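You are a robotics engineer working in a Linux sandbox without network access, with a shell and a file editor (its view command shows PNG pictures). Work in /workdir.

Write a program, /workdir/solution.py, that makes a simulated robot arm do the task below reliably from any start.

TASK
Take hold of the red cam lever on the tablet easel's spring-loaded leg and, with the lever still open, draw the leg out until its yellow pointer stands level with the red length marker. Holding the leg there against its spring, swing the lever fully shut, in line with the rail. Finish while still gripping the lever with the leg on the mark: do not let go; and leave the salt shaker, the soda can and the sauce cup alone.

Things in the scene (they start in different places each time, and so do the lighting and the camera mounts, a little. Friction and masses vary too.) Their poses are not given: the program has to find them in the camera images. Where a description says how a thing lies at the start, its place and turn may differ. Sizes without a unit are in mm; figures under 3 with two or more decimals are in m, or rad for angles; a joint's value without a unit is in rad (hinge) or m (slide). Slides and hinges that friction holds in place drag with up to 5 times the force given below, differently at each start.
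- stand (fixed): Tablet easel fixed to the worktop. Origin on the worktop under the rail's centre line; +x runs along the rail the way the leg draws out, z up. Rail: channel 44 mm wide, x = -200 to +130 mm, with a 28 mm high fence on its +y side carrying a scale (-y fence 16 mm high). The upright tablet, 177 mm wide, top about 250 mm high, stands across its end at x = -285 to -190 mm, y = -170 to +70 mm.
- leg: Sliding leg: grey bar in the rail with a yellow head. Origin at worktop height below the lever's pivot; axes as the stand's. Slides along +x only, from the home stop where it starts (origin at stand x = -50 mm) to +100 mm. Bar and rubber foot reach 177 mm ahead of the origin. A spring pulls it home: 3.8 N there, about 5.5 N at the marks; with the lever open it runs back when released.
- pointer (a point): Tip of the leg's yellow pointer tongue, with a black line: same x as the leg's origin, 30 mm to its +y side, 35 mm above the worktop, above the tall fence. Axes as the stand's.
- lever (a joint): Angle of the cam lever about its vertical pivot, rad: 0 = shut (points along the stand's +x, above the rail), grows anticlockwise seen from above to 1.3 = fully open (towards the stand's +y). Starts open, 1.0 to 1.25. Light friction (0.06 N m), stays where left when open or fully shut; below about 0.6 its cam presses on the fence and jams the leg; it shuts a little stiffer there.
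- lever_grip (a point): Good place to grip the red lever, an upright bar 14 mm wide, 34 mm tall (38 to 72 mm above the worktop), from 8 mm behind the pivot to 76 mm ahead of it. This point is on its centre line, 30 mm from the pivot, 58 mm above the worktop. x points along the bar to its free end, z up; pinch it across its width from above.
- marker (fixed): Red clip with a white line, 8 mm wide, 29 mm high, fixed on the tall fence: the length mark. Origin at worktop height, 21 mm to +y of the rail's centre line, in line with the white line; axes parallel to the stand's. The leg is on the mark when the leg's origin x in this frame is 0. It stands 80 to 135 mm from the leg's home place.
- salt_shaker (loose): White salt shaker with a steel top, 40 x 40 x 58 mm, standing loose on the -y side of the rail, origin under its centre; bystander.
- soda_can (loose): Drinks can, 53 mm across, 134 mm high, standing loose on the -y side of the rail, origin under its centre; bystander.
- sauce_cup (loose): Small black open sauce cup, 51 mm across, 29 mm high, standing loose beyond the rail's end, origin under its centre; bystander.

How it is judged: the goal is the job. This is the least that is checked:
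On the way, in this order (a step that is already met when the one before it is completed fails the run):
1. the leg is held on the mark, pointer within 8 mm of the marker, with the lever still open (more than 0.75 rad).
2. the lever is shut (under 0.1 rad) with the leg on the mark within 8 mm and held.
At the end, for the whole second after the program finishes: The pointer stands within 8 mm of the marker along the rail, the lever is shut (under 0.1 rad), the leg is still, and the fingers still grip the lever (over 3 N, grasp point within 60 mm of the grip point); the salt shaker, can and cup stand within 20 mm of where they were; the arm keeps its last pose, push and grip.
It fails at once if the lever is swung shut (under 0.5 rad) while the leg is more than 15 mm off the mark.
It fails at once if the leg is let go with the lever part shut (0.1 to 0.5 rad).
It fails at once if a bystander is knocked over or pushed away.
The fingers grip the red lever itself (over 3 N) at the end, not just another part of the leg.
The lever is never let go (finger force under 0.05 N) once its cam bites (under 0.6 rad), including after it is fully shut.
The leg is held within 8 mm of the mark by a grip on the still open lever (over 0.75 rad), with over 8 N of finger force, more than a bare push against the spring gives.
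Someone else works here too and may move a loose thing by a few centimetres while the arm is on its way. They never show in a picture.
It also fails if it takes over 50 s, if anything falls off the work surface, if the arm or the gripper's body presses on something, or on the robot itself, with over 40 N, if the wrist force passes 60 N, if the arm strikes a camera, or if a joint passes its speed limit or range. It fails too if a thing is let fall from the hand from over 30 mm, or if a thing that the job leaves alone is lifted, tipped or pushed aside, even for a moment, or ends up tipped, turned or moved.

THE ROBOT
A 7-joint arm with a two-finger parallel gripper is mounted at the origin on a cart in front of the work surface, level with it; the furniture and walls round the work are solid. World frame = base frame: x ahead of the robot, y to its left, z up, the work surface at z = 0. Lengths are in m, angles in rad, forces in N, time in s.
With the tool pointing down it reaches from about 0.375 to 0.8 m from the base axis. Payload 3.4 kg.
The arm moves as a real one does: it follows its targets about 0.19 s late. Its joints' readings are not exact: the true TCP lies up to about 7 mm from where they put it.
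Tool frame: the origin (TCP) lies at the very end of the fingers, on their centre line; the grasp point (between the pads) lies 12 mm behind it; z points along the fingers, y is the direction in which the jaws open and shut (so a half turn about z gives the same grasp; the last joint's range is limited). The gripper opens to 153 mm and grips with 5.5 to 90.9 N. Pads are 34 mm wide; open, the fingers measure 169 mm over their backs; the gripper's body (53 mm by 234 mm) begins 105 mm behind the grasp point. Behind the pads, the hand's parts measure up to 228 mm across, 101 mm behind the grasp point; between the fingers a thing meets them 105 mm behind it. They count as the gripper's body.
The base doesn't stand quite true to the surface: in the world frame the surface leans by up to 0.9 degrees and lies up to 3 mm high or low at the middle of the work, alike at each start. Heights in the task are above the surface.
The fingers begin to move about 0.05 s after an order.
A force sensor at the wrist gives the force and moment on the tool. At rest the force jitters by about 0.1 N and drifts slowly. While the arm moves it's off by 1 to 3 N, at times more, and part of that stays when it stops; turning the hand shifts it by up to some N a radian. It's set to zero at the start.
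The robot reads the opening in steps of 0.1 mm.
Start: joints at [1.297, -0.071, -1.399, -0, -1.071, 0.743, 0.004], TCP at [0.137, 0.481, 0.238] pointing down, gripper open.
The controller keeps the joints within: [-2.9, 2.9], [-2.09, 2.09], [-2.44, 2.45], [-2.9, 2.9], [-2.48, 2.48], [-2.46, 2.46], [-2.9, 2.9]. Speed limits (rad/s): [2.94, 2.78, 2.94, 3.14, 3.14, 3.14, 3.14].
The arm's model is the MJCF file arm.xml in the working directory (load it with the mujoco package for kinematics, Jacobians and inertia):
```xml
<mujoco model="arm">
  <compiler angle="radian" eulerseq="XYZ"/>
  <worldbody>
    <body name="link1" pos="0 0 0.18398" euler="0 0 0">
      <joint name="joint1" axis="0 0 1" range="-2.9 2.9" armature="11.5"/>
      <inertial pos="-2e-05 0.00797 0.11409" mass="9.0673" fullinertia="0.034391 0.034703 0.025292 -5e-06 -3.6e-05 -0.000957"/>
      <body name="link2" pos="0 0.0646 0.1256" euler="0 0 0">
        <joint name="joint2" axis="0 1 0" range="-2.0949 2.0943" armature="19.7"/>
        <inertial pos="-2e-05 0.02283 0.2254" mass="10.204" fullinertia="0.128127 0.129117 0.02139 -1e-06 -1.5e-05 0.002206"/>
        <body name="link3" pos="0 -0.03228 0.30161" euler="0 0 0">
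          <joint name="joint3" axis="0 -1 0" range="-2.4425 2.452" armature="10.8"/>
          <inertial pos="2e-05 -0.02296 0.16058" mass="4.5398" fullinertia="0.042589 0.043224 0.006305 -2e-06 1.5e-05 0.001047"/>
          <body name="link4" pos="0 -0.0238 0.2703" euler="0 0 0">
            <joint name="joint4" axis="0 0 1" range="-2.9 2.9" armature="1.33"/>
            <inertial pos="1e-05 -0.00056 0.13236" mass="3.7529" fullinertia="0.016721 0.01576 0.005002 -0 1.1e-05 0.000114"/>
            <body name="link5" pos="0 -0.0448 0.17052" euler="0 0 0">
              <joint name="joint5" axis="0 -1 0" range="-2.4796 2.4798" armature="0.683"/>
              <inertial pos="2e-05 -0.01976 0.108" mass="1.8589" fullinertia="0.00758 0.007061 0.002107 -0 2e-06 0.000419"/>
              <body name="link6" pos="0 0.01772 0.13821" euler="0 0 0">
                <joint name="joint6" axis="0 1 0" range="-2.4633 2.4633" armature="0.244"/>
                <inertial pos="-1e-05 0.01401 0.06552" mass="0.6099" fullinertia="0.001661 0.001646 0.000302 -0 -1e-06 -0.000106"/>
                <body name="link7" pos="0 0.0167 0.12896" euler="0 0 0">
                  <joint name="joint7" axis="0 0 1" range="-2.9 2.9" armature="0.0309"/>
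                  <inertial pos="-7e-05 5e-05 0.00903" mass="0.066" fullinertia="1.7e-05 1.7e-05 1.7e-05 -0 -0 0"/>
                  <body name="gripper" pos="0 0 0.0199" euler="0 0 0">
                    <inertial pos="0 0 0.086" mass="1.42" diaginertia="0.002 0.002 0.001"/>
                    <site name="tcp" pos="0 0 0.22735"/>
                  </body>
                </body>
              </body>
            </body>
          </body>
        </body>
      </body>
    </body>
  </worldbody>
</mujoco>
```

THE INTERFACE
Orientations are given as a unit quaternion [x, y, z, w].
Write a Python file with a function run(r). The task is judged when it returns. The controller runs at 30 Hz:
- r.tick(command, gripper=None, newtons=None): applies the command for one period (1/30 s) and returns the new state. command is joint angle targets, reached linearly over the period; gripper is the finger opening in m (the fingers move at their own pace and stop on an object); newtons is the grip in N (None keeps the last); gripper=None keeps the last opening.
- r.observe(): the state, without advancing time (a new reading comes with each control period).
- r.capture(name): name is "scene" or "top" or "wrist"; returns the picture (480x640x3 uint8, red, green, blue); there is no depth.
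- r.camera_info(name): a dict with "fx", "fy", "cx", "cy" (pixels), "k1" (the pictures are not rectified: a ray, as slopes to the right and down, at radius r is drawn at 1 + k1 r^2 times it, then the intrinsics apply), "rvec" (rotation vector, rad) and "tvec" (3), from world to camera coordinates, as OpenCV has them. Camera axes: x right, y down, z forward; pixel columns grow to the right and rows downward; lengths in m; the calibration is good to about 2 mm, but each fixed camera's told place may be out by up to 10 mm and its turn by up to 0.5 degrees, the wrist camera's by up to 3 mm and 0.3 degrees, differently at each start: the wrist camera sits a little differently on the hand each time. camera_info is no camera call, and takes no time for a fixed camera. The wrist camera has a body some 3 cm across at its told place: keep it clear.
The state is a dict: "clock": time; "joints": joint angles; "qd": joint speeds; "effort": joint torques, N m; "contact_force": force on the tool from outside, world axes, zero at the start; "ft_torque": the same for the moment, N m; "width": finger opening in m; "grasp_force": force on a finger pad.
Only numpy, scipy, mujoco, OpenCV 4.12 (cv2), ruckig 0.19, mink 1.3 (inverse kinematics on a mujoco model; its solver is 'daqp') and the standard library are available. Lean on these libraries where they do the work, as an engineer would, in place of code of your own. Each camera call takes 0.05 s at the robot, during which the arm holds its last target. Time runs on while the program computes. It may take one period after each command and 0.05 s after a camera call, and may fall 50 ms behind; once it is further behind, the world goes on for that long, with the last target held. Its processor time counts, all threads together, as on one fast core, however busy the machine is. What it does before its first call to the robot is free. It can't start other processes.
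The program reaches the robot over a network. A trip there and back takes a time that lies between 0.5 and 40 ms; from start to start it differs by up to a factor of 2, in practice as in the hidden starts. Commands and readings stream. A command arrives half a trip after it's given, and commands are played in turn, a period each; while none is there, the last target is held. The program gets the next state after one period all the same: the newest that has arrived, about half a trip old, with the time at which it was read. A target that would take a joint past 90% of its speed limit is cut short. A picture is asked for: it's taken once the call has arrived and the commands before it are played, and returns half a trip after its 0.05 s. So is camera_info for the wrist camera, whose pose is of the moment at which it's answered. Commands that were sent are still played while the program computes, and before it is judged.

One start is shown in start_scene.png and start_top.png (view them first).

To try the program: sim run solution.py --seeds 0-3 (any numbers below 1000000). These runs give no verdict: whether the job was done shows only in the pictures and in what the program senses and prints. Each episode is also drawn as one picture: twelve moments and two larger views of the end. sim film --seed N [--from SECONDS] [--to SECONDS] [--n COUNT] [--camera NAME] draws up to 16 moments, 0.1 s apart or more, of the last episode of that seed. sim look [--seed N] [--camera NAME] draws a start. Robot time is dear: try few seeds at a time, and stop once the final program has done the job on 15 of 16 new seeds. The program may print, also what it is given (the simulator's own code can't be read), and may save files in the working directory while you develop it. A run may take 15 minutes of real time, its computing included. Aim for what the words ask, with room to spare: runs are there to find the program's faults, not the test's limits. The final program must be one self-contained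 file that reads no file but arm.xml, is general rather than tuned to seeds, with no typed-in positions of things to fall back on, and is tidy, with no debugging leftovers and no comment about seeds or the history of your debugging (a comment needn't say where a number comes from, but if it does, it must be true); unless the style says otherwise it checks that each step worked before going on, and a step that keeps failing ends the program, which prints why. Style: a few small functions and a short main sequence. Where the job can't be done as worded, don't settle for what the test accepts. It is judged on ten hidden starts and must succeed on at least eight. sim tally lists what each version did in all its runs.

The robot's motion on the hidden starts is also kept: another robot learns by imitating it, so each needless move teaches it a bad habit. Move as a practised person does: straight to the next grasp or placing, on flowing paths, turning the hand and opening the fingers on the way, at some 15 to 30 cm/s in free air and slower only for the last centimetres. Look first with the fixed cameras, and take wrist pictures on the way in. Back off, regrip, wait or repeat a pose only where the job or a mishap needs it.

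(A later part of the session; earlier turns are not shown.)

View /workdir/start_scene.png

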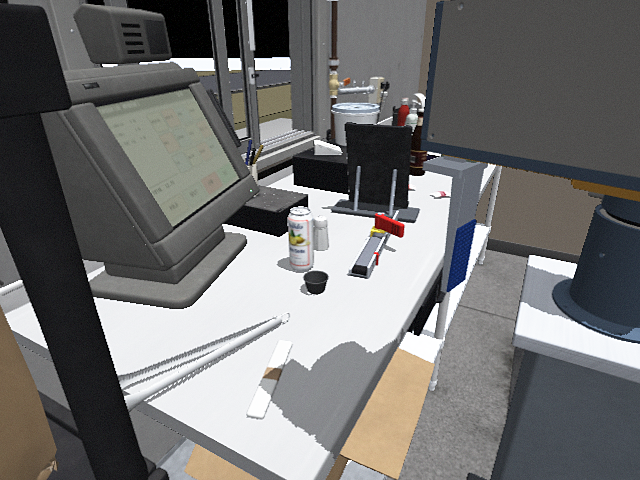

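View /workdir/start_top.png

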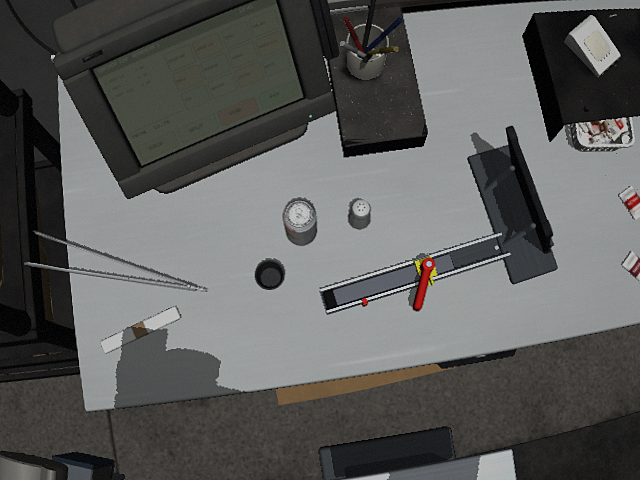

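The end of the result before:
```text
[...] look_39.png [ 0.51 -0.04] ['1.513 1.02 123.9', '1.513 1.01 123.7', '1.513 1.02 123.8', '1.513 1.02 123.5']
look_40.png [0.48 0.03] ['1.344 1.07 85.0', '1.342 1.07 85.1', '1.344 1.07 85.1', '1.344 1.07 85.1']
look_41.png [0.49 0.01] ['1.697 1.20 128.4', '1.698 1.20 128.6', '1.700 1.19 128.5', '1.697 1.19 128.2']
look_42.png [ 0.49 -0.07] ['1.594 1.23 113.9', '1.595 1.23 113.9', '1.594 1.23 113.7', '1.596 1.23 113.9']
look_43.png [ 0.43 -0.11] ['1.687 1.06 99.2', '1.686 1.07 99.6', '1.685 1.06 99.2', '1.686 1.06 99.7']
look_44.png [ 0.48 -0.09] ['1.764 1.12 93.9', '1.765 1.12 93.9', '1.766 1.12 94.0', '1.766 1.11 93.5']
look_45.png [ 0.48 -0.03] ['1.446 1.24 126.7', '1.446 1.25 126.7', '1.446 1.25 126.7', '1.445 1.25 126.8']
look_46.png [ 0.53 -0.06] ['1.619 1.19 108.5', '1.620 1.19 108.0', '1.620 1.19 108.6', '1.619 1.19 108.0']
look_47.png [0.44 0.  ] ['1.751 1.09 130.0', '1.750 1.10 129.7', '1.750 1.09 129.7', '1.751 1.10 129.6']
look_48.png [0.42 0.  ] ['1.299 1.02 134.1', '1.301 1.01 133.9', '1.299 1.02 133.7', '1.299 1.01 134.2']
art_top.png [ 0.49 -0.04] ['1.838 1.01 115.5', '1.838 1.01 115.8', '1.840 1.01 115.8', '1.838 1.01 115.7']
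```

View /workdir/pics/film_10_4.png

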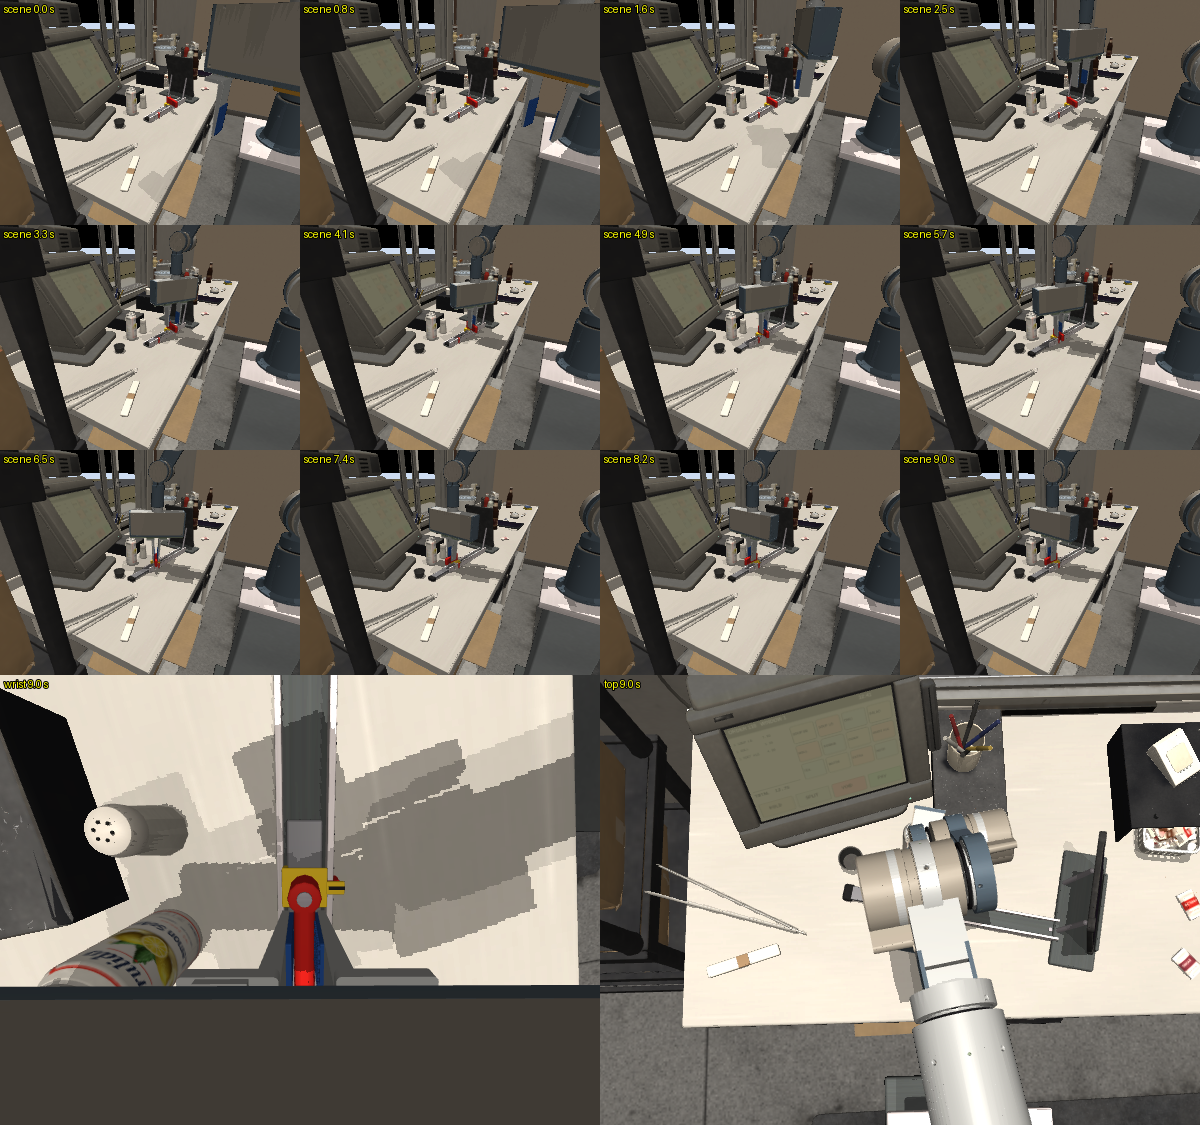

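```bash
cd /workdir; cat > off2.py <<'E'
import pickle,glob
from solution import *
for f in glob.glob('data/r_*')+glob.glob('old/r_*'):
    T,P,I=pickle.load(open(f,'rb'))
    class R:
        def observe(s):return I['wrist'][1]
        def camera_info(s,n):return I[n][0]
    a=Arm(R());o=[]
    for n,p,s0,s1,k in P[1:-1]:
        r=[]
        for g,b in((1,0),(.5,0),(1.5,0),(1,30)):
            try:r.append(find_lever(View(np.clip(p*float(g)+b,0,255),a.lens,a.tool(s0['joints'])@a.camera_mount)))
            except StepFailed:r.append(None)
        o.append(' '.join('FAIL' if x is None else '%.1f/%.2f'%(1e3*np.linalg.norm(x[0]-r[0][0]),abs(x[1]-r[0][1])) for x in r[1:]))
    print(f,o)
    print('  gaps',[round(x,2) for x in np.diff([t[2]['clock'] for t in T]) if x>.05])
E
python off2.py; cat solution.py
```

```text
data/r_98891.pkl ['0.0/0.00 0.1/0.00 0.0/0.01', '0.0/0.00 0.0/0.00 0.1/0.00', '0.0/0.00 0.0/0.00 0.1/0.00', '0.0/0.00 0.0/0.00 0.1/0.00', '0.0/0.00 0.0/0.00 0.0/0.00']
  gaps [np.float64(0.11), np.float64(0.11), np.float64(0.12), np.float64(0.11)]
data/r_13447.pkl ['0.0/0.00 0.0/0.00 0.2/0.00', '0.1/0.00 0.1/0.00 0.1/0.00', '0.0/0.00 0.0/0.00 0.1/0.00', '0.1/0.00 0.0/0.00 0.1/0.00', '0.0/0.00 0.0/0.00 0.1/0.00']
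  gaps [np.float64(0.12), np.float64(0.11), np.float64(0.12), np.float64(0.11)]
data/r_83590.pkl ['0.1/0.00 0.0/0.00 0.0/0.01', '0.1/0.00 0.1/0.00 0.2/0.00', '0.0/0.00 0.1/0.00 0.0/0.00', '0.1/0.00 0.1/0.00 0.1/0.00', '0.0/0.00 0.1/0.00 0.0/0.00']
  gaps [np.float64(0.11), np.float64(0.11), np.float64(0.12), np.float64(0.12)]
data/r_14654.pkl ['0.0/0.01 0.0/0.00 0.0/0.00', '0.1/0.00 0.0/0.00 0.1/0.00', '0.0/0.00 0.0/0.00 0.0/0.00', '0.1/0.00 0.0/0.00 0.1/0.00', '0.1/0.00 0.0/0.00 0.2/0.00']
  gaps [np.float64(0.1), np.float64(0.1), np.float64(0.1), np.float64(0.1)]
old/r_67799.pkl ['0.2/0.00 0.4/0.02 0.2/0.00', '0.0/0.00 0.0/0.00 0.0/0.01', '0.1/0.00 0.0/0.00 0.0/0.01', '0.0/0.01 0.0/0.00 0.2/0.02']
  gaps [np.float64(0.1), np.float64(0.11), np.float64(0.1)]
old/r_24804.pkl ['0.1/0.00 0.0/0.00 0.4/0.00', '0.0/0.00 0.1/0.00 0.1/0.00', '0.1/0.00 0.0/0.00 0.2/0.00', '0.2/0.00 0.2/0.00 0.2/0.00']
  gaps [np.float64(0.1), np.float64(0.1), np.float64(0.1)]
"""Draw the easel's leg out to the marker by its cam lever, shut the lever and keep hold of it.

A hand pose is [x, y, z, yaw] of the TCP with the fingers pointing down. The hand's x axis is
laid along the lever, which puts the wrist camera over the pivot.
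"""
from contextlib import suppress
from dataclasses import dataclass, replace

import cv2
import mink
import mujoco
import numpy as np
import ruckig

PERIOD, CAMERA_TIME = 1 / 30, 0.05  # s

# The easel, m.
LEVER_TOP, LEVER_MIDDLE, LEVER_LENGTH = 0.072, 0.055, 0.076
FENCE_TOP, MARKER_SIDE = 0.028, 0.021
PIN_RADIUS = 0.005

# The grasp, m and N.
GRIP_RADIUS, FINGERTIP_HEIGHT = 0.030, 0.048
OPENING, GRIP_FORCE = 0.055, 40.0

# Leading the lever.
ARM_YIELD = 0.0025                    # m the arm is pulled back by the leg's spring
COMPLIANCE, DEAD_BAND = 2e-4, 2.0     # m/s per N, and N, of giving way across the rail
FREE_FORCE, WORK_FORCE = 15.0, 40.0   # N at which to stop, in free air and on the lever
MARK_TOLERANCE = 0.003                # m, before the lever is swung
LOCKED_TOLERANCE = 0.007              # m, after it: the cam rolls the leg back a little
SHUT_TOLERANCE, OPEN_ANGLE = 0.04, 0.85  # rad


class StepFailed(Exception):
    """A step did not work; the message says why."""


@dataclass
class Easel:
    pivot: np.ndarray  # world x, y of the lever's pivot
    rail: float        # world heading of the rail
    lever: float       # lever angle, from the rail
    travel: float      # distance from home to the mark


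def unit(angle):
    return np.array([np.cos(angle), np.sin(angle)])


def heading(vector):
    return np.arctan2(vector[1], vector[0])


def wrap(angle):
    return (angle + np.pi) % (2 * np.pi) - np.pi


def require(condition, reason):
    if not condition:
        raise StepFailed(reason)


def retry(measure, *arguments):
    """Give a measurement three tries."""
    for _ in range(2):
        with suppress(StepFailed):
            return measure(*arguments)
    return measure(*arguments)


# ---------------------------------------------------------------- seeing

def camera_pose(info):
    """Camera-to-world transform from a camera_info dict."""
    turn = mink.SO3.exp(np.asarray(info["rvec"], float))
    return mink.SE3.from_rotation_and_translation(turn, np.asarray(info["tvec"], float)).inverse()


class View:
    """A picture, with the lens and the pose it was taken with."""

    def __init__(self, picture, lens, pose):
        self.picture = picture.astype(np.float32)
        self.focal = np.array([lens["fx"], lens["fy"]])
        self.centre = np.array([lens["cx"], lens["cy"]])
        self.k1 = lens["k1"]
        self.axes, self.origin = pose.rotation().as_matrix(), pose.translation()

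    def to_plane(self, pixels, height):
        """World x, y where the rays of the pixels (column, row) come down to a height."""
        drawn = slopes = (np.reshape(pixels, (-1, 2)) - self.centre) / self.focal
        for _ in range(6):
            slopes = drawn / (1 + self.k1 * np.sum(slopes ** 2, axis=1, keepdims=True))
        rays = np.c_[slopes, np.ones(len(slopes))] @ self.axes.T
        return self.origin[:2] + rays[:, :2] * (height - self.origin[2]) / rays[:, 2:]

    def brightness(self, grid, height):
        """Brightness on a grid of world x, y at a height."""
        rays = (np.insert(grid, 2, height, axis=2) - self.origin) @ self.axes
        slopes = rays[..., :2] / rays[..., 2:]
        slopes *= 1 + self.k1 * np.sum(slopes ** 2, axis=2, keepdims=True)
        pixels = (slopes * self.focal + self.centre).astype(np.float32)
        return cv2.remap(self.picture, pixels, None, cv2.INTER_LINEAR).mean(axis=2)

    def red(self):
        red, green, blue = cv2.split(self.picture)
        return red > 1.7 * np.maximum(green, blue) + 12

    def yellow(self):
        red, green, blue = cv2.split(self.picture)
        return (np.minimum(red, green) > 1.7 * blue + 20) & (green > 0.65 * red)


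def pixels_of(mask):
    return cv2.findNonZero(mask.astype(np.uint8))


def find_lever(view):
    """Pivot and heading of the lever: a red bar on the yellow head, with a grey pin in its hub."""
    by_yellow = cv2.dilate(view.yellow().astype(np.uint8), np.ones((7, 7), np.uint8)) > 0
    labels = cv2.connectedComponents(view.red().astype(np.uint8))[1]
    patches = [labels == label for label in np.unique(labels[by_yellow]) if label]
    for patch in sorted(patches, key=np.count_nonzero, reverse=True):
        outlines, tree = cv2.findContours(patch.astype(np.uint8), cv2.RETR_CCOMP, cv2.CHAIN_APPROX_NONE)
        holes = [outline for outline, node in zip(outlines, tree[0]) if node[3] >= 0]
        for hole in sorted(holes, key=cv2.contourArea, reverse=True):
            rim = view.to_plane(hole, LEVER_TOP)
            pivot = rim.mean(axis=0)
            is_pin = np.all(np.abs(np.linalg.norm(rim - pivot, axis=1) - PIN_RADIUS) < 0.003)
            bar = view.to_plane(pixels_of(patch), LEVER_MIDDLE) - pivot
            if is_pin and np.linalg.norm(bar, axis=1).max() > LEVER_LENGTH / 2:
                along = np.linalg.eigh(np.cov(bar.T))[1][:, 1]
                return pivot, heading(along * np.sign(along @ bar.mean(axis=0)))
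    raise StepFailed("the lever is not to be seen")


def find_marker(view, pivot, lever_heading):
    """World x, y of the marker: the red that lies where the open lever's rail can run."""
    spots = view.to_plane(pixels_of(view.red()), FENCE_TOP) - pivot
    distance, bearing = np.linalg.norm(spots, axis=1), wrap(lever_heading - heading(spots.T))
    spots = spots[(0.070 < distance) & (distance < 0.150) & (0.55 < bearing) & (bearing < 1.3)]
    require(len(spots) >= 10 and spots.std(axis=0).max() < 0.008, "the marker is not to be seen")
    return pivot + spots.mean(axis=0)


def find_rail(view, pivot, guess):
    """Heading near the guess along which the rail's edges line up most sharply."""
    along, across = np.meshgrid(np.arange(-0.130, 0.170, 0.004), np.arange(-0.030, 0.030, 0.001))

    def sharpness(angle):
        grid = pivot + along[..., None] * unit(angle) + across[..., None] * unit(angle + np.pi / 2)
        return np.sum(np.diff(view.brightness(grid, FENCE_TOP).mean(axis=1)) ** 2)

    for step in (0.015, 0.003):
        guess = max(guess + step * np.arange(-4, 5), key=sharpness)
    return guess


def survey(r):
    """Measure the untouched easel with the top camera."""
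    info = r.camera_info("top")
    view = View(r.capture("top"), info, camera_pose(info))
    pivot, lever_heading = find_lever(view)
    to_marker = find_marker(view, pivot, lever_heading) - pivot
    rail = find_rail(view, pivot, heading(to_marker) - np.arcsin(MARKER_SIDE / np.linalg.norm(to_marker)))
    return Easel(pivot, rail, wrap(lever_heading - rail), to_marker @ unit(rail))


def resurvey(arm, easel):
    """The easel with its pivot, rail and lever as the wrist camera sees them now."""
    view = arm.look()
    pivot, lever_heading = find_lever(view)
    rail = find_rail(view, pivot, easel.rail)
    return replace(easel, pivot=pivot, rail=rail, lever=wrap(lever_heading - rail))


def read_leg(arm, home):
    """How far the leg is short of the mark, and the lever's angle."""
    now = retry(resurvey, arm, home)
    return home.travel - (now.pivot - home.pivot) @ unit(home.rail), now.lever


# ---------------------------------------------------------------- moving

class Arm:
    """Streams hand poses to the robot and keeps its latest state."""

    def __init__(self, r):
        model = mujoco.MjModel.from_xml_path("arm.xml")
        self.planned, self.sensed = mink.Configuration(model), mink.Configuration(model)
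        self.task = mink.FrameTask("tcp", "site", position_cost=1.0, orientation_cost=0.5)
        self.limits = [mink.ConfigurationLimit(model, min_distance_from_limits=0.05)]
        self.r, self.state = r, r.observe()
        self.planned.update(self.state["joints"])
        tool = self.tool(self.state["joints"])
        self.pose = np.append(tool.translation(), heading(tool.rotation().as_matrix()[:, 0]))
        self.lens = r.camera_info("wrist")
        self.camera_mount = tool.inverse() @ camera_pose(self.lens)
        self.force_zero = np.zeros(3)

    def tool(self, joints):
        self.sensed.update(joints)
        return self.sensed.get_transform_frame_to_world("tcp", "site")

    def lag(self):
        """From where the TCP is to where it was told to be."""
        return self.pose[:3] - self.tool(self.state["joints"]).translation()

    def force(self):
        return self.state["contact_force"] - self.force_zero

    def step(self, pose, opening=None):
        """Command a hand pose for one period."""
        turn = mink.SO3.from_rpy_radians(np.pi, 0.0, pose[3])
        self.task.set_target(mink.SE3.from_rotation_and_translation(turn, pose[:3]))
        for _ in range(2):
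            speeds = mink.solve_ik(self.planned, [self.task], PERIOD, "daqp", damping=1e-5, limits=self.limits)
            self.planned.integrate_inplace(speeds, PERIOD)
        self.pose = np.array(pose)
        self.state = self.r.tick(self.planned.q, opening, GRIP_FORCE)

    def look(self):
        """Take a wrist picture, posed by the joints' angles at the moment it was taken."""
        before = self.r.observe()
        picture = self.r.capture("wrist")
        self.state = after = self.r.observe()
        back = CAMERA_TIME / max(after["clock"] - before["clock"], CAMERA_TIME)
        joints = after["joints"] + back * (before["joints"] - after["joints"])
        return View(picture, self.lens, self.tool(joints) @ self.camera_mount)


def stroke(distance, speed, acceleration):
    """Shares (0 to 1) of a smooth move from rest to rest, one for each period."""
    move, trajectory = ruckig.InputParameter(1), ruckig.Trajectory(1)
    move.current_position, move.target_position = [0.0], [distance]
    move.max_velocity, move.max_acceleration, move.max_jerk = [speed], [acceleration], [5 * acceleration]
    ruckig.Ruckig(1).calculate(move, trajectory)
    times = np.linspace(0, trajectory.duration, int(trajectory.duration / PERIOD) + 2)[1:]
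    return np.array([trajectory.at_time(t)[0][0] for t in times]) / distance


def swoop(offset):
    """Shares of a pose offset, a row for each period: across and round, blending into straight down."""
    across = np.r_[stroke(np.linalg.norm(offset[:2]), 0.28, 0.6), np.ones(15)]
    down = stroke(abs(offset[2]), 0.16, 0.3)
    count = max(len(across), len(down))
    across, down = (np.pad(shares, (count - len(shares), 0)) for shares in (across, down))
    return np.c_[across, across, down, across]


def lead(arm, rail, advance=0.0, turn=0.0):
    """For one period, advance the pivot along the rail and turn about it, giving way in the other directions."""
    force, along = arm.force(), np.append(unit(rail), 0.0)
    require(np.linalg.norm(force) < WORK_FORCE, f"the easel resists with {np.linalg.norm(force):.0f} N")
    strain = force - along * (force @ along)
    give = COMPLIANCE * PERIOD * strain * (1 - DEAD_BAND / max(np.linalg.norm(strain), DEAD_BAND))
    yaw = arm.pose[3]
    arc = np.append(GRIP_RADIUS * (unit(yaw + turn) - unit(yaw)), 0.0)
    arm.step(arm.pose + np.append(advance * along + arc + give, turn))


def lead_stroke(arm, rail, shares, advance=0.0, turn=0.0):
    """Lead the lever through a stroke, and on until the arm has caught up, watching the grip."""
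    for part in np.r_[np.diff(shares, prepend=0.0), np.zeros(7)]:
        lead(arm, rail, part * advance, part * turn)
        check_grip(arm)


def check_grip(arm):
    width, force = arm.state["width"], arm.state["grasp_force"]
    require(0.010 < width < 0.020 and force > GRIP_FORCE / 4,
            f"the fingers do not hold the lever ({1000 * width:.1f} mm apart, {force:.0f} N)")


# ---------------------------------------------------------------- the job

def reach(arm, rough):
    """Bring the open fingers round the lever, correcting the aim by a wrist picture on the way."""
    def offset_to(easel):
        yaw = easel.rail + easel.lever
        grip = np.append(easel.pivot + GRIP_RADIUS * unit(yaw), FINGERTIP_HEIGHT)
        return np.append(grip - start[:3], wrap(yaw - start[3]))

    start, aim = arm.pose, rough
    offset = offset_to(aim)
    for shares in swoop(offset):
        offset += 0.2 * (offset_to(aim) - offset)
        arm.step(start + shares * offset, OPENING)
        require(np.linalg.norm(arm.force()) < FREE_FORCE, "the hand met something on its way to the lever")
        if aim is rough and (1 - shares[0]) * np.linalg.norm(offset[:2]) < 0.035:
            aim = retry(resurvey, arm, rough)
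    return aim


def take_hold(arm, easel):
    """Pinch the lever; returns the easel as seen, with the leg still at home, while the fingers close."""
    arm.force_zero = arm.state["contact_force"]
    arm.step(arm.pose, opening=0.0)
    home = retry(resurvey, arm, easel)
    for _ in range(45):
        lead(arm, home.rail)
        if arm.state["grasp_force"] > 0.9 * GRIP_FORCE:
            break
    check_grip(arm)
    return home


def draw_leg(arm, home):
    """Draw the leg out to the mark with the lever open; returns the lever's angle there."""
    short, _ = read_leg(arm, home)
    advance = short + ARM_YIELD - arm.lag()[:2] @ unit(home.rail)
    for _ in range(3):
        lead_stroke(arm, home.rail, stroke(abs(advance), 0.15, 0.4), advance=advance)
        advance, lever = read_leg(arm, home)
        require(lever > OPEN_ANGLE, f"the lever swung to {lever:.2f} rad while the leg was drawn")
        if abs(advance) < MARK_TOLERANCE:
            return lever
    raise StepFailed(f"the leg stays {1000 * abs(advance):.0f} mm off the mark")


def shut_lever(arm, home, lever):
    """Swing the lever into line with the rail while its pivot stays on the mark."""
    for _ in range(3):
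        lead_stroke(arm, home.rail, stroke(lever, 1.1, 2.5), turn=-lever)
        short, lever = read_leg(arm, home)
        if lever < SHUT_TOLERANCE:
            require(abs(short) < LOCKED_TOLERANCE, f"the leg locked {1000 * abs(short):.0f} mm off the mark")
            return
    raise StepFailed(f"the lever stays {lever:.2f} rad open")


def run(r):
    arm = Arm(r)
    try:
        easel = reach(arm, retry(survey, r))
        home = take_hold(arm, easel)
        lever = draw_leg(arm, home)
        shut_lever(arm, home, lever)
        print("Done: the leg is on the mark and the lever is shut and held.")
    except StepFailed as failure:
        print(f"Stopped: {failure}.")
```

```bash
cd /workdir; cat > fin.py <<'E'
import sys,cv2,numpy as np
o=[]
for f in sys.argv[1:]:
    I=cv2.imread(f);z=cv2.resize(I[830:950,245:365],(360,360),interpolation=cv2.INTER_CUBIC)
    a=cv2.resize(I[65:155,90:225],(270,180),interpolation=cv2.INTER_CUBIC);b=cv2.resize(I[515:605,990:1125],(270,180),interpolation=cv2.INTER_CUBIC)
    t=np.hstack([z,cv2.resize(I[675:1000,100:460],(400,360)),np.vstack([a,b])]);cv2.putText(t,f[-8:-4],(5,20),0,.7,(0,255,0),2);o.append(t)
cv2.imwrite('m.png',np.vstack([np.hstack(o[i:i+2]) for i in range(0,len(o),2)]))
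E
sim run solution.py --seeds 1000-1007; python fin.py pics/film_*_100[0-7].png
```

View /workdir/m.png

```text
seed 1000: ran (8.87 s)
  peaks (forces smoothed over 0.04 s; joint_speed as a share of its limit): {'wrist_N': 15.43, 'joint_speed': 0.35}
  printed:
    Done: the leg is on the mark and the lever is shut and held.
seed 1001: ran (8.5 s)
  peaks (forces smoothed over 0.04 s; joint_speed as a share of its limit): {'wrist_N': 17.89, 'joint_speed': 0.35}
  printed:
    Done: the leg is on the mark and the lever is shut and held.
seed 1002: ran (8.78 s)
  peaks (forces smoothed over 0.04 s; joint_speed as a share of its limit): {'wrist_N': 17.33, 'joint_speed': 0.35}
  printed:
    Done: the leg is on the mark and the lever is shut and held.
seed 1003: ran (9.15 s)
  peaks (forces smoothed over 0.04 s; joint_speed as a share of its limit): {'wrist_N': 20.01, 'joint_speed': 0.35}
  printed:
    Done: the leg is on the mark and the lever is shut and held.
seed 1004: ran (9.09 s)
  peaks (forces smoothed over 0.04 s; joint_speed as a share of its limit): {'wrist_N': 17.25, 'joint_speed': 0.35}
  printed:
    Done: the leg is on the mark and the lever is shut and held.
seed 1005: ran (8.92 s)
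  peaks (forces smoothed over 0.04 s; joint_speed as a share of its limit): {'wrist_N': 14.27, 'joint_speed': 0.34}
  printed:
    Done: the leg is on the mark and the lever is shut and held.
seed 1006: ran (8.97 s)
  peaks (forces smoothed over 0.04 s; joint_speed as a share of its limit): {'wrist_N': 16.65, 'joint_speed': 0.35}
  printed:
    Done: the leg is on the mark and the lever is shut and held.
seed 1007: ran (8.98 s)
  peaks (forces smoothed over 0.04 s; joint_speed as a share of its limit): {'wrist_N': 16.41, 'joint_speed': 0.35}
  printed:
    Done: the leg is on the mark and the lever is shut and held.
seed 1000 drawn, picture: /workdir/pics/film_18_1000.png
seed 1001 drawn, picture: /workdir/pics/film_18_1001.png
seed 1002 drawn, picture: /workdir/pics/film_18_1002.png
seed 1003 drawn, picture: /workdir/pics/film_18_1003.png
seed 1004 drawn, picture: /workdir/pics/film_18_1004.png
seed 1005 drawn, picture: /workdir/pics/film_18_1005.png
seed 1006 drawn, picture: /workdir/pics/film_18_1006.png
seed 1007 drawn, picture: /workdir/pics/film_18_1007.png
8 run
```

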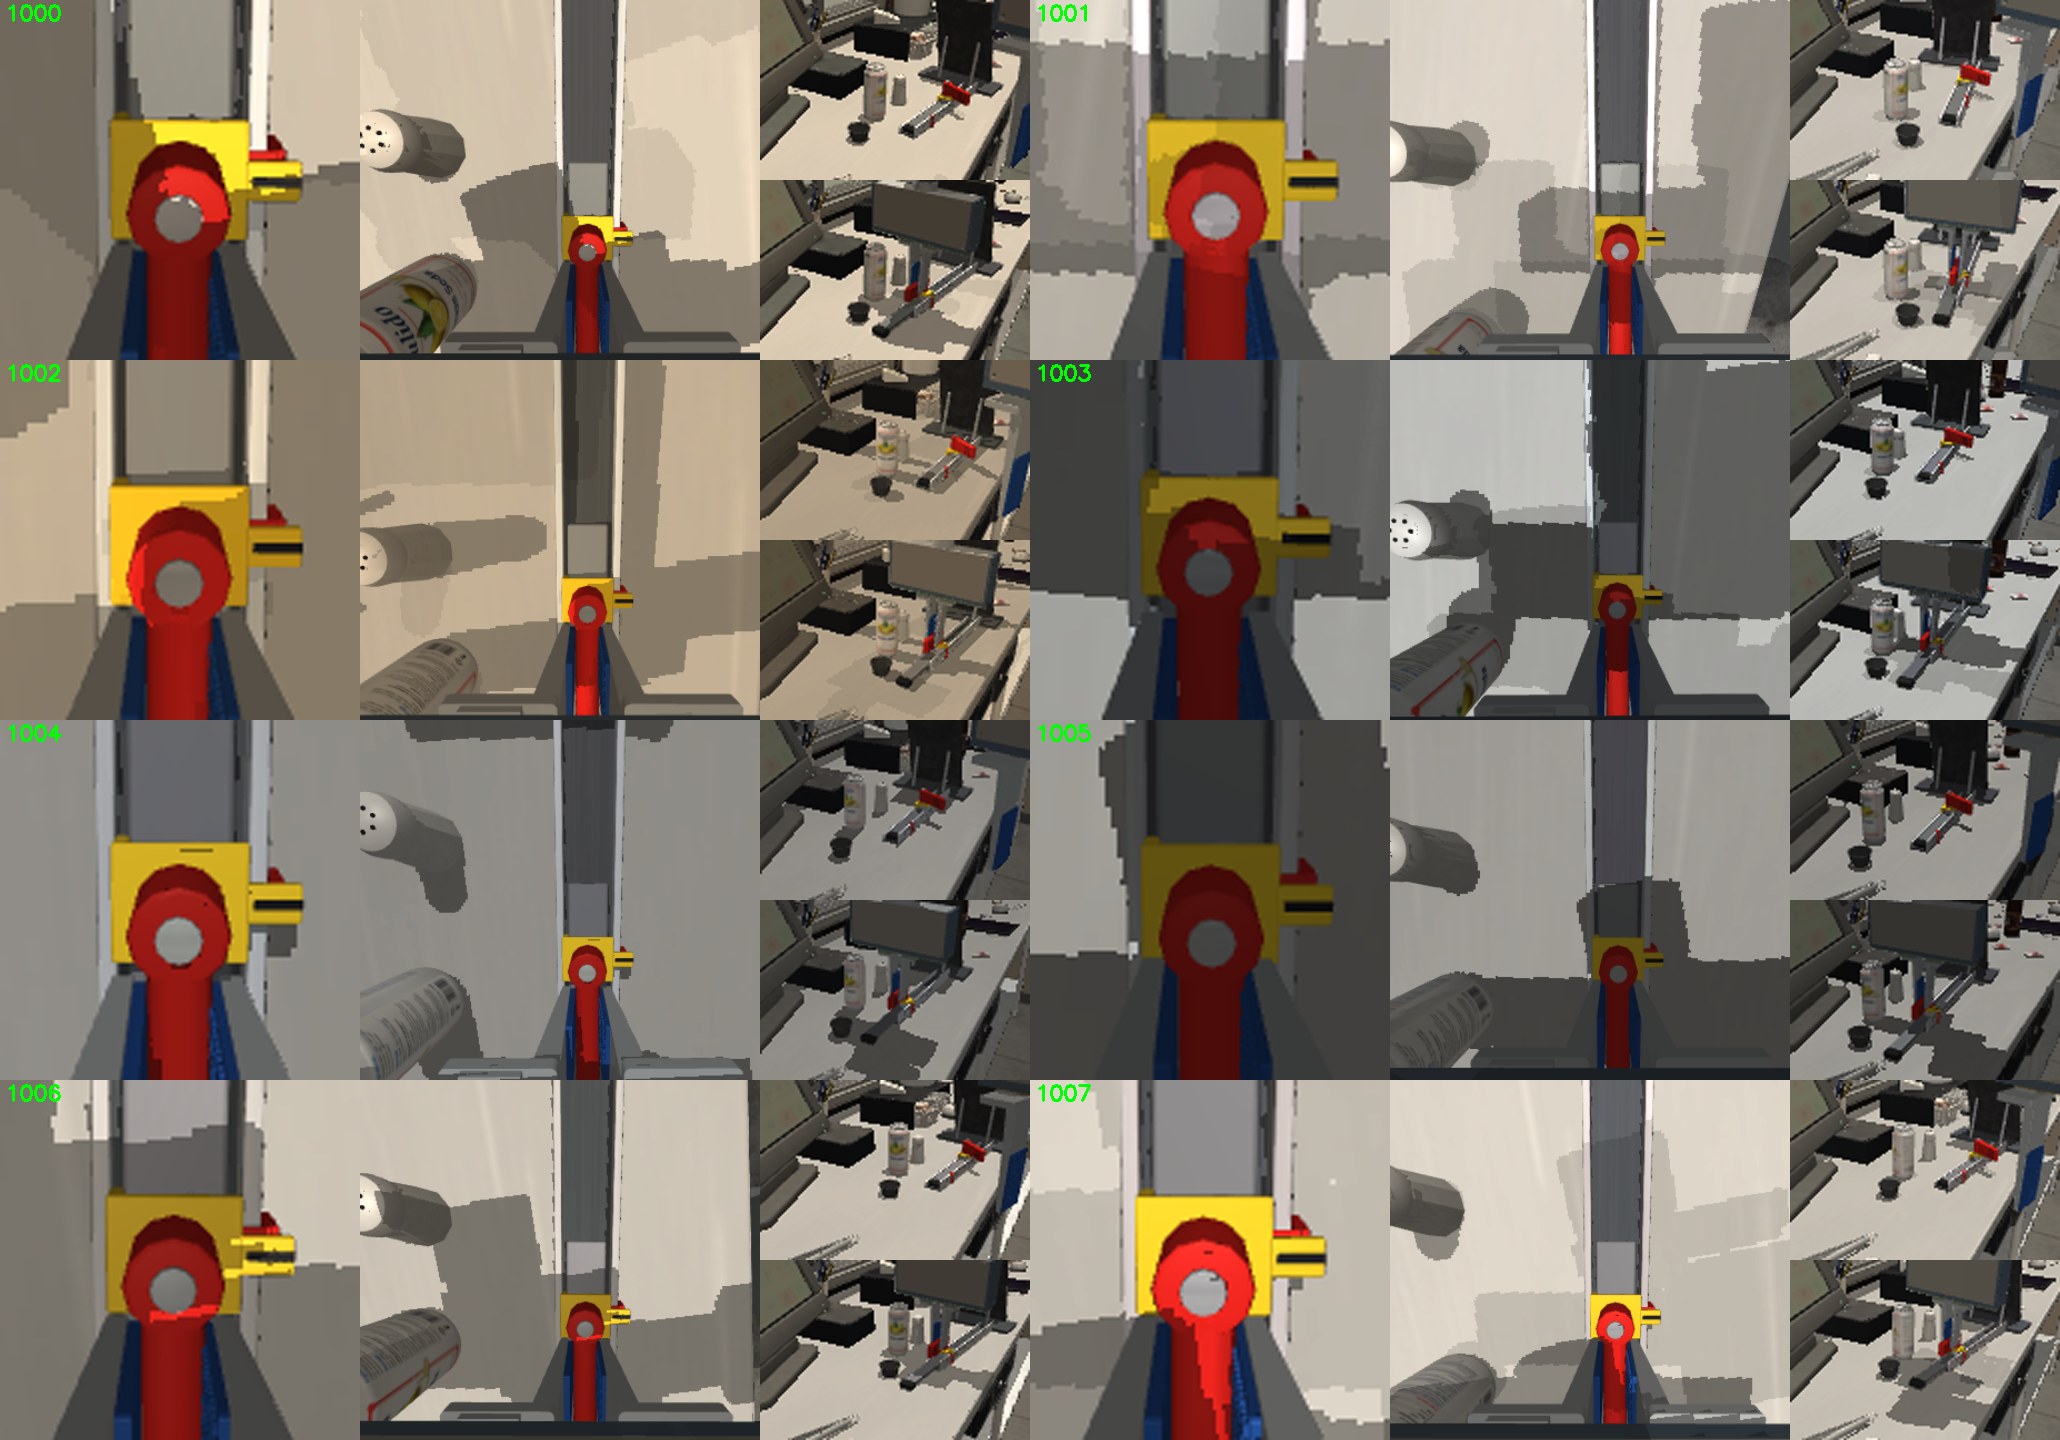

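```bash
cd /workdir; sim run solution.py --seeds 1008-1015 | grep -v drawn; python fin.py pics/film_*_100[89].png pics/film_*_101[0-5].png; sim tally
```

View /workdir/m.png

```text
seed 1008: ran (9.26 s)
  peaks (forces smoothed over 0.04 s; joint_speed as a share of its limit): {'wrist_N': 17.92, 'joint_speed': 0.35}
  printed:
    Done: the leg is on the mark and the lever is shut and held.
seed 1009: ran (8.82 s)
  peaks (forces smoothed over 0.04 s; joint_speed as a share of its limit): {'wrist_N': 17.93, 'joint_speed': 0.34}
  printed:
    Done: the leg is on the mark and the lever is shut and held.
seed 1010: ran (9.19 s)
  peaks (forces smoothed over 0.04 s; joint_speed as a share of its limit): {'wrist_N': 18.36, 'joint_speed': 0.36}
  printed:
    Done: the leg is on the mark and the lever is shut and held.
seed 1011: ran (8.85 s)
  peaks (forces smoothed over 0.04 s; joint_speed as a share of its limit): {'wrist_N': 41.56, 'joint_speed': 0.34}
  printed:
    Stopped: the easel resists with 40 N.
seed 1012: ran (8.98 s)
  peaks (forces smoothed over 0.04 s; joint_speed as a share of its limit): {'wrist_N': 16.67, 'joint_speed': 0.35}
  printed:
    Done: the leg is on the mark and the lever is shut and held.
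seed 1013: ran (9.17 s)
  peaks (forces smoothed over 0.04 s; joint_speed as a share of its limit): {'wrist_N': 16.91, 'joint_speed': 0.35}
  printed:
    Done: the leg is on the mark and the lever is shut and held.
seed 1014: ran (9.16 s)
  peaks (forces smoothed over 0.04 s; joint_speed as a share of its limit): {'wrist_N': 14.51, 'joint_speed': 0.35}
  printed:
    Done: the leg is on the mark and the lever is shut and held.
seed 1015: ran (8.47 s)
  peaks (forces smoothed over 0.04 s; joint_speed as a share of its limit): {'wrist_N': 14.68, 'joint_speed': 0.35}
  printed:
    Done: the leg is on the mark and the lever is shut and held.
8 run
version 1, probe.py: 4 runs, on seeds 0-3; peak wrist force 0 N, highest fall 0 mm, largest shift of a thing to be left alone 0 mm
version 2, dev.py: 2 runs, on seeds 0-1; peak wrist force 21 N, highest fall 0 mm, largest shift of a thing to be left alone 0 mm
version 3, dev.py: 4 runs, on seeds 2-5; peak wrist force 20 N, highest fall 0 mm, largest shift of a thing to be left alone 0 mm
version 4, solution.py as it stands: 16 runs, on seeds 1000-1015; peak wrist force 42 N, highest fall 0 mm, largest shift of a thing to be left alone 0 mm
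```

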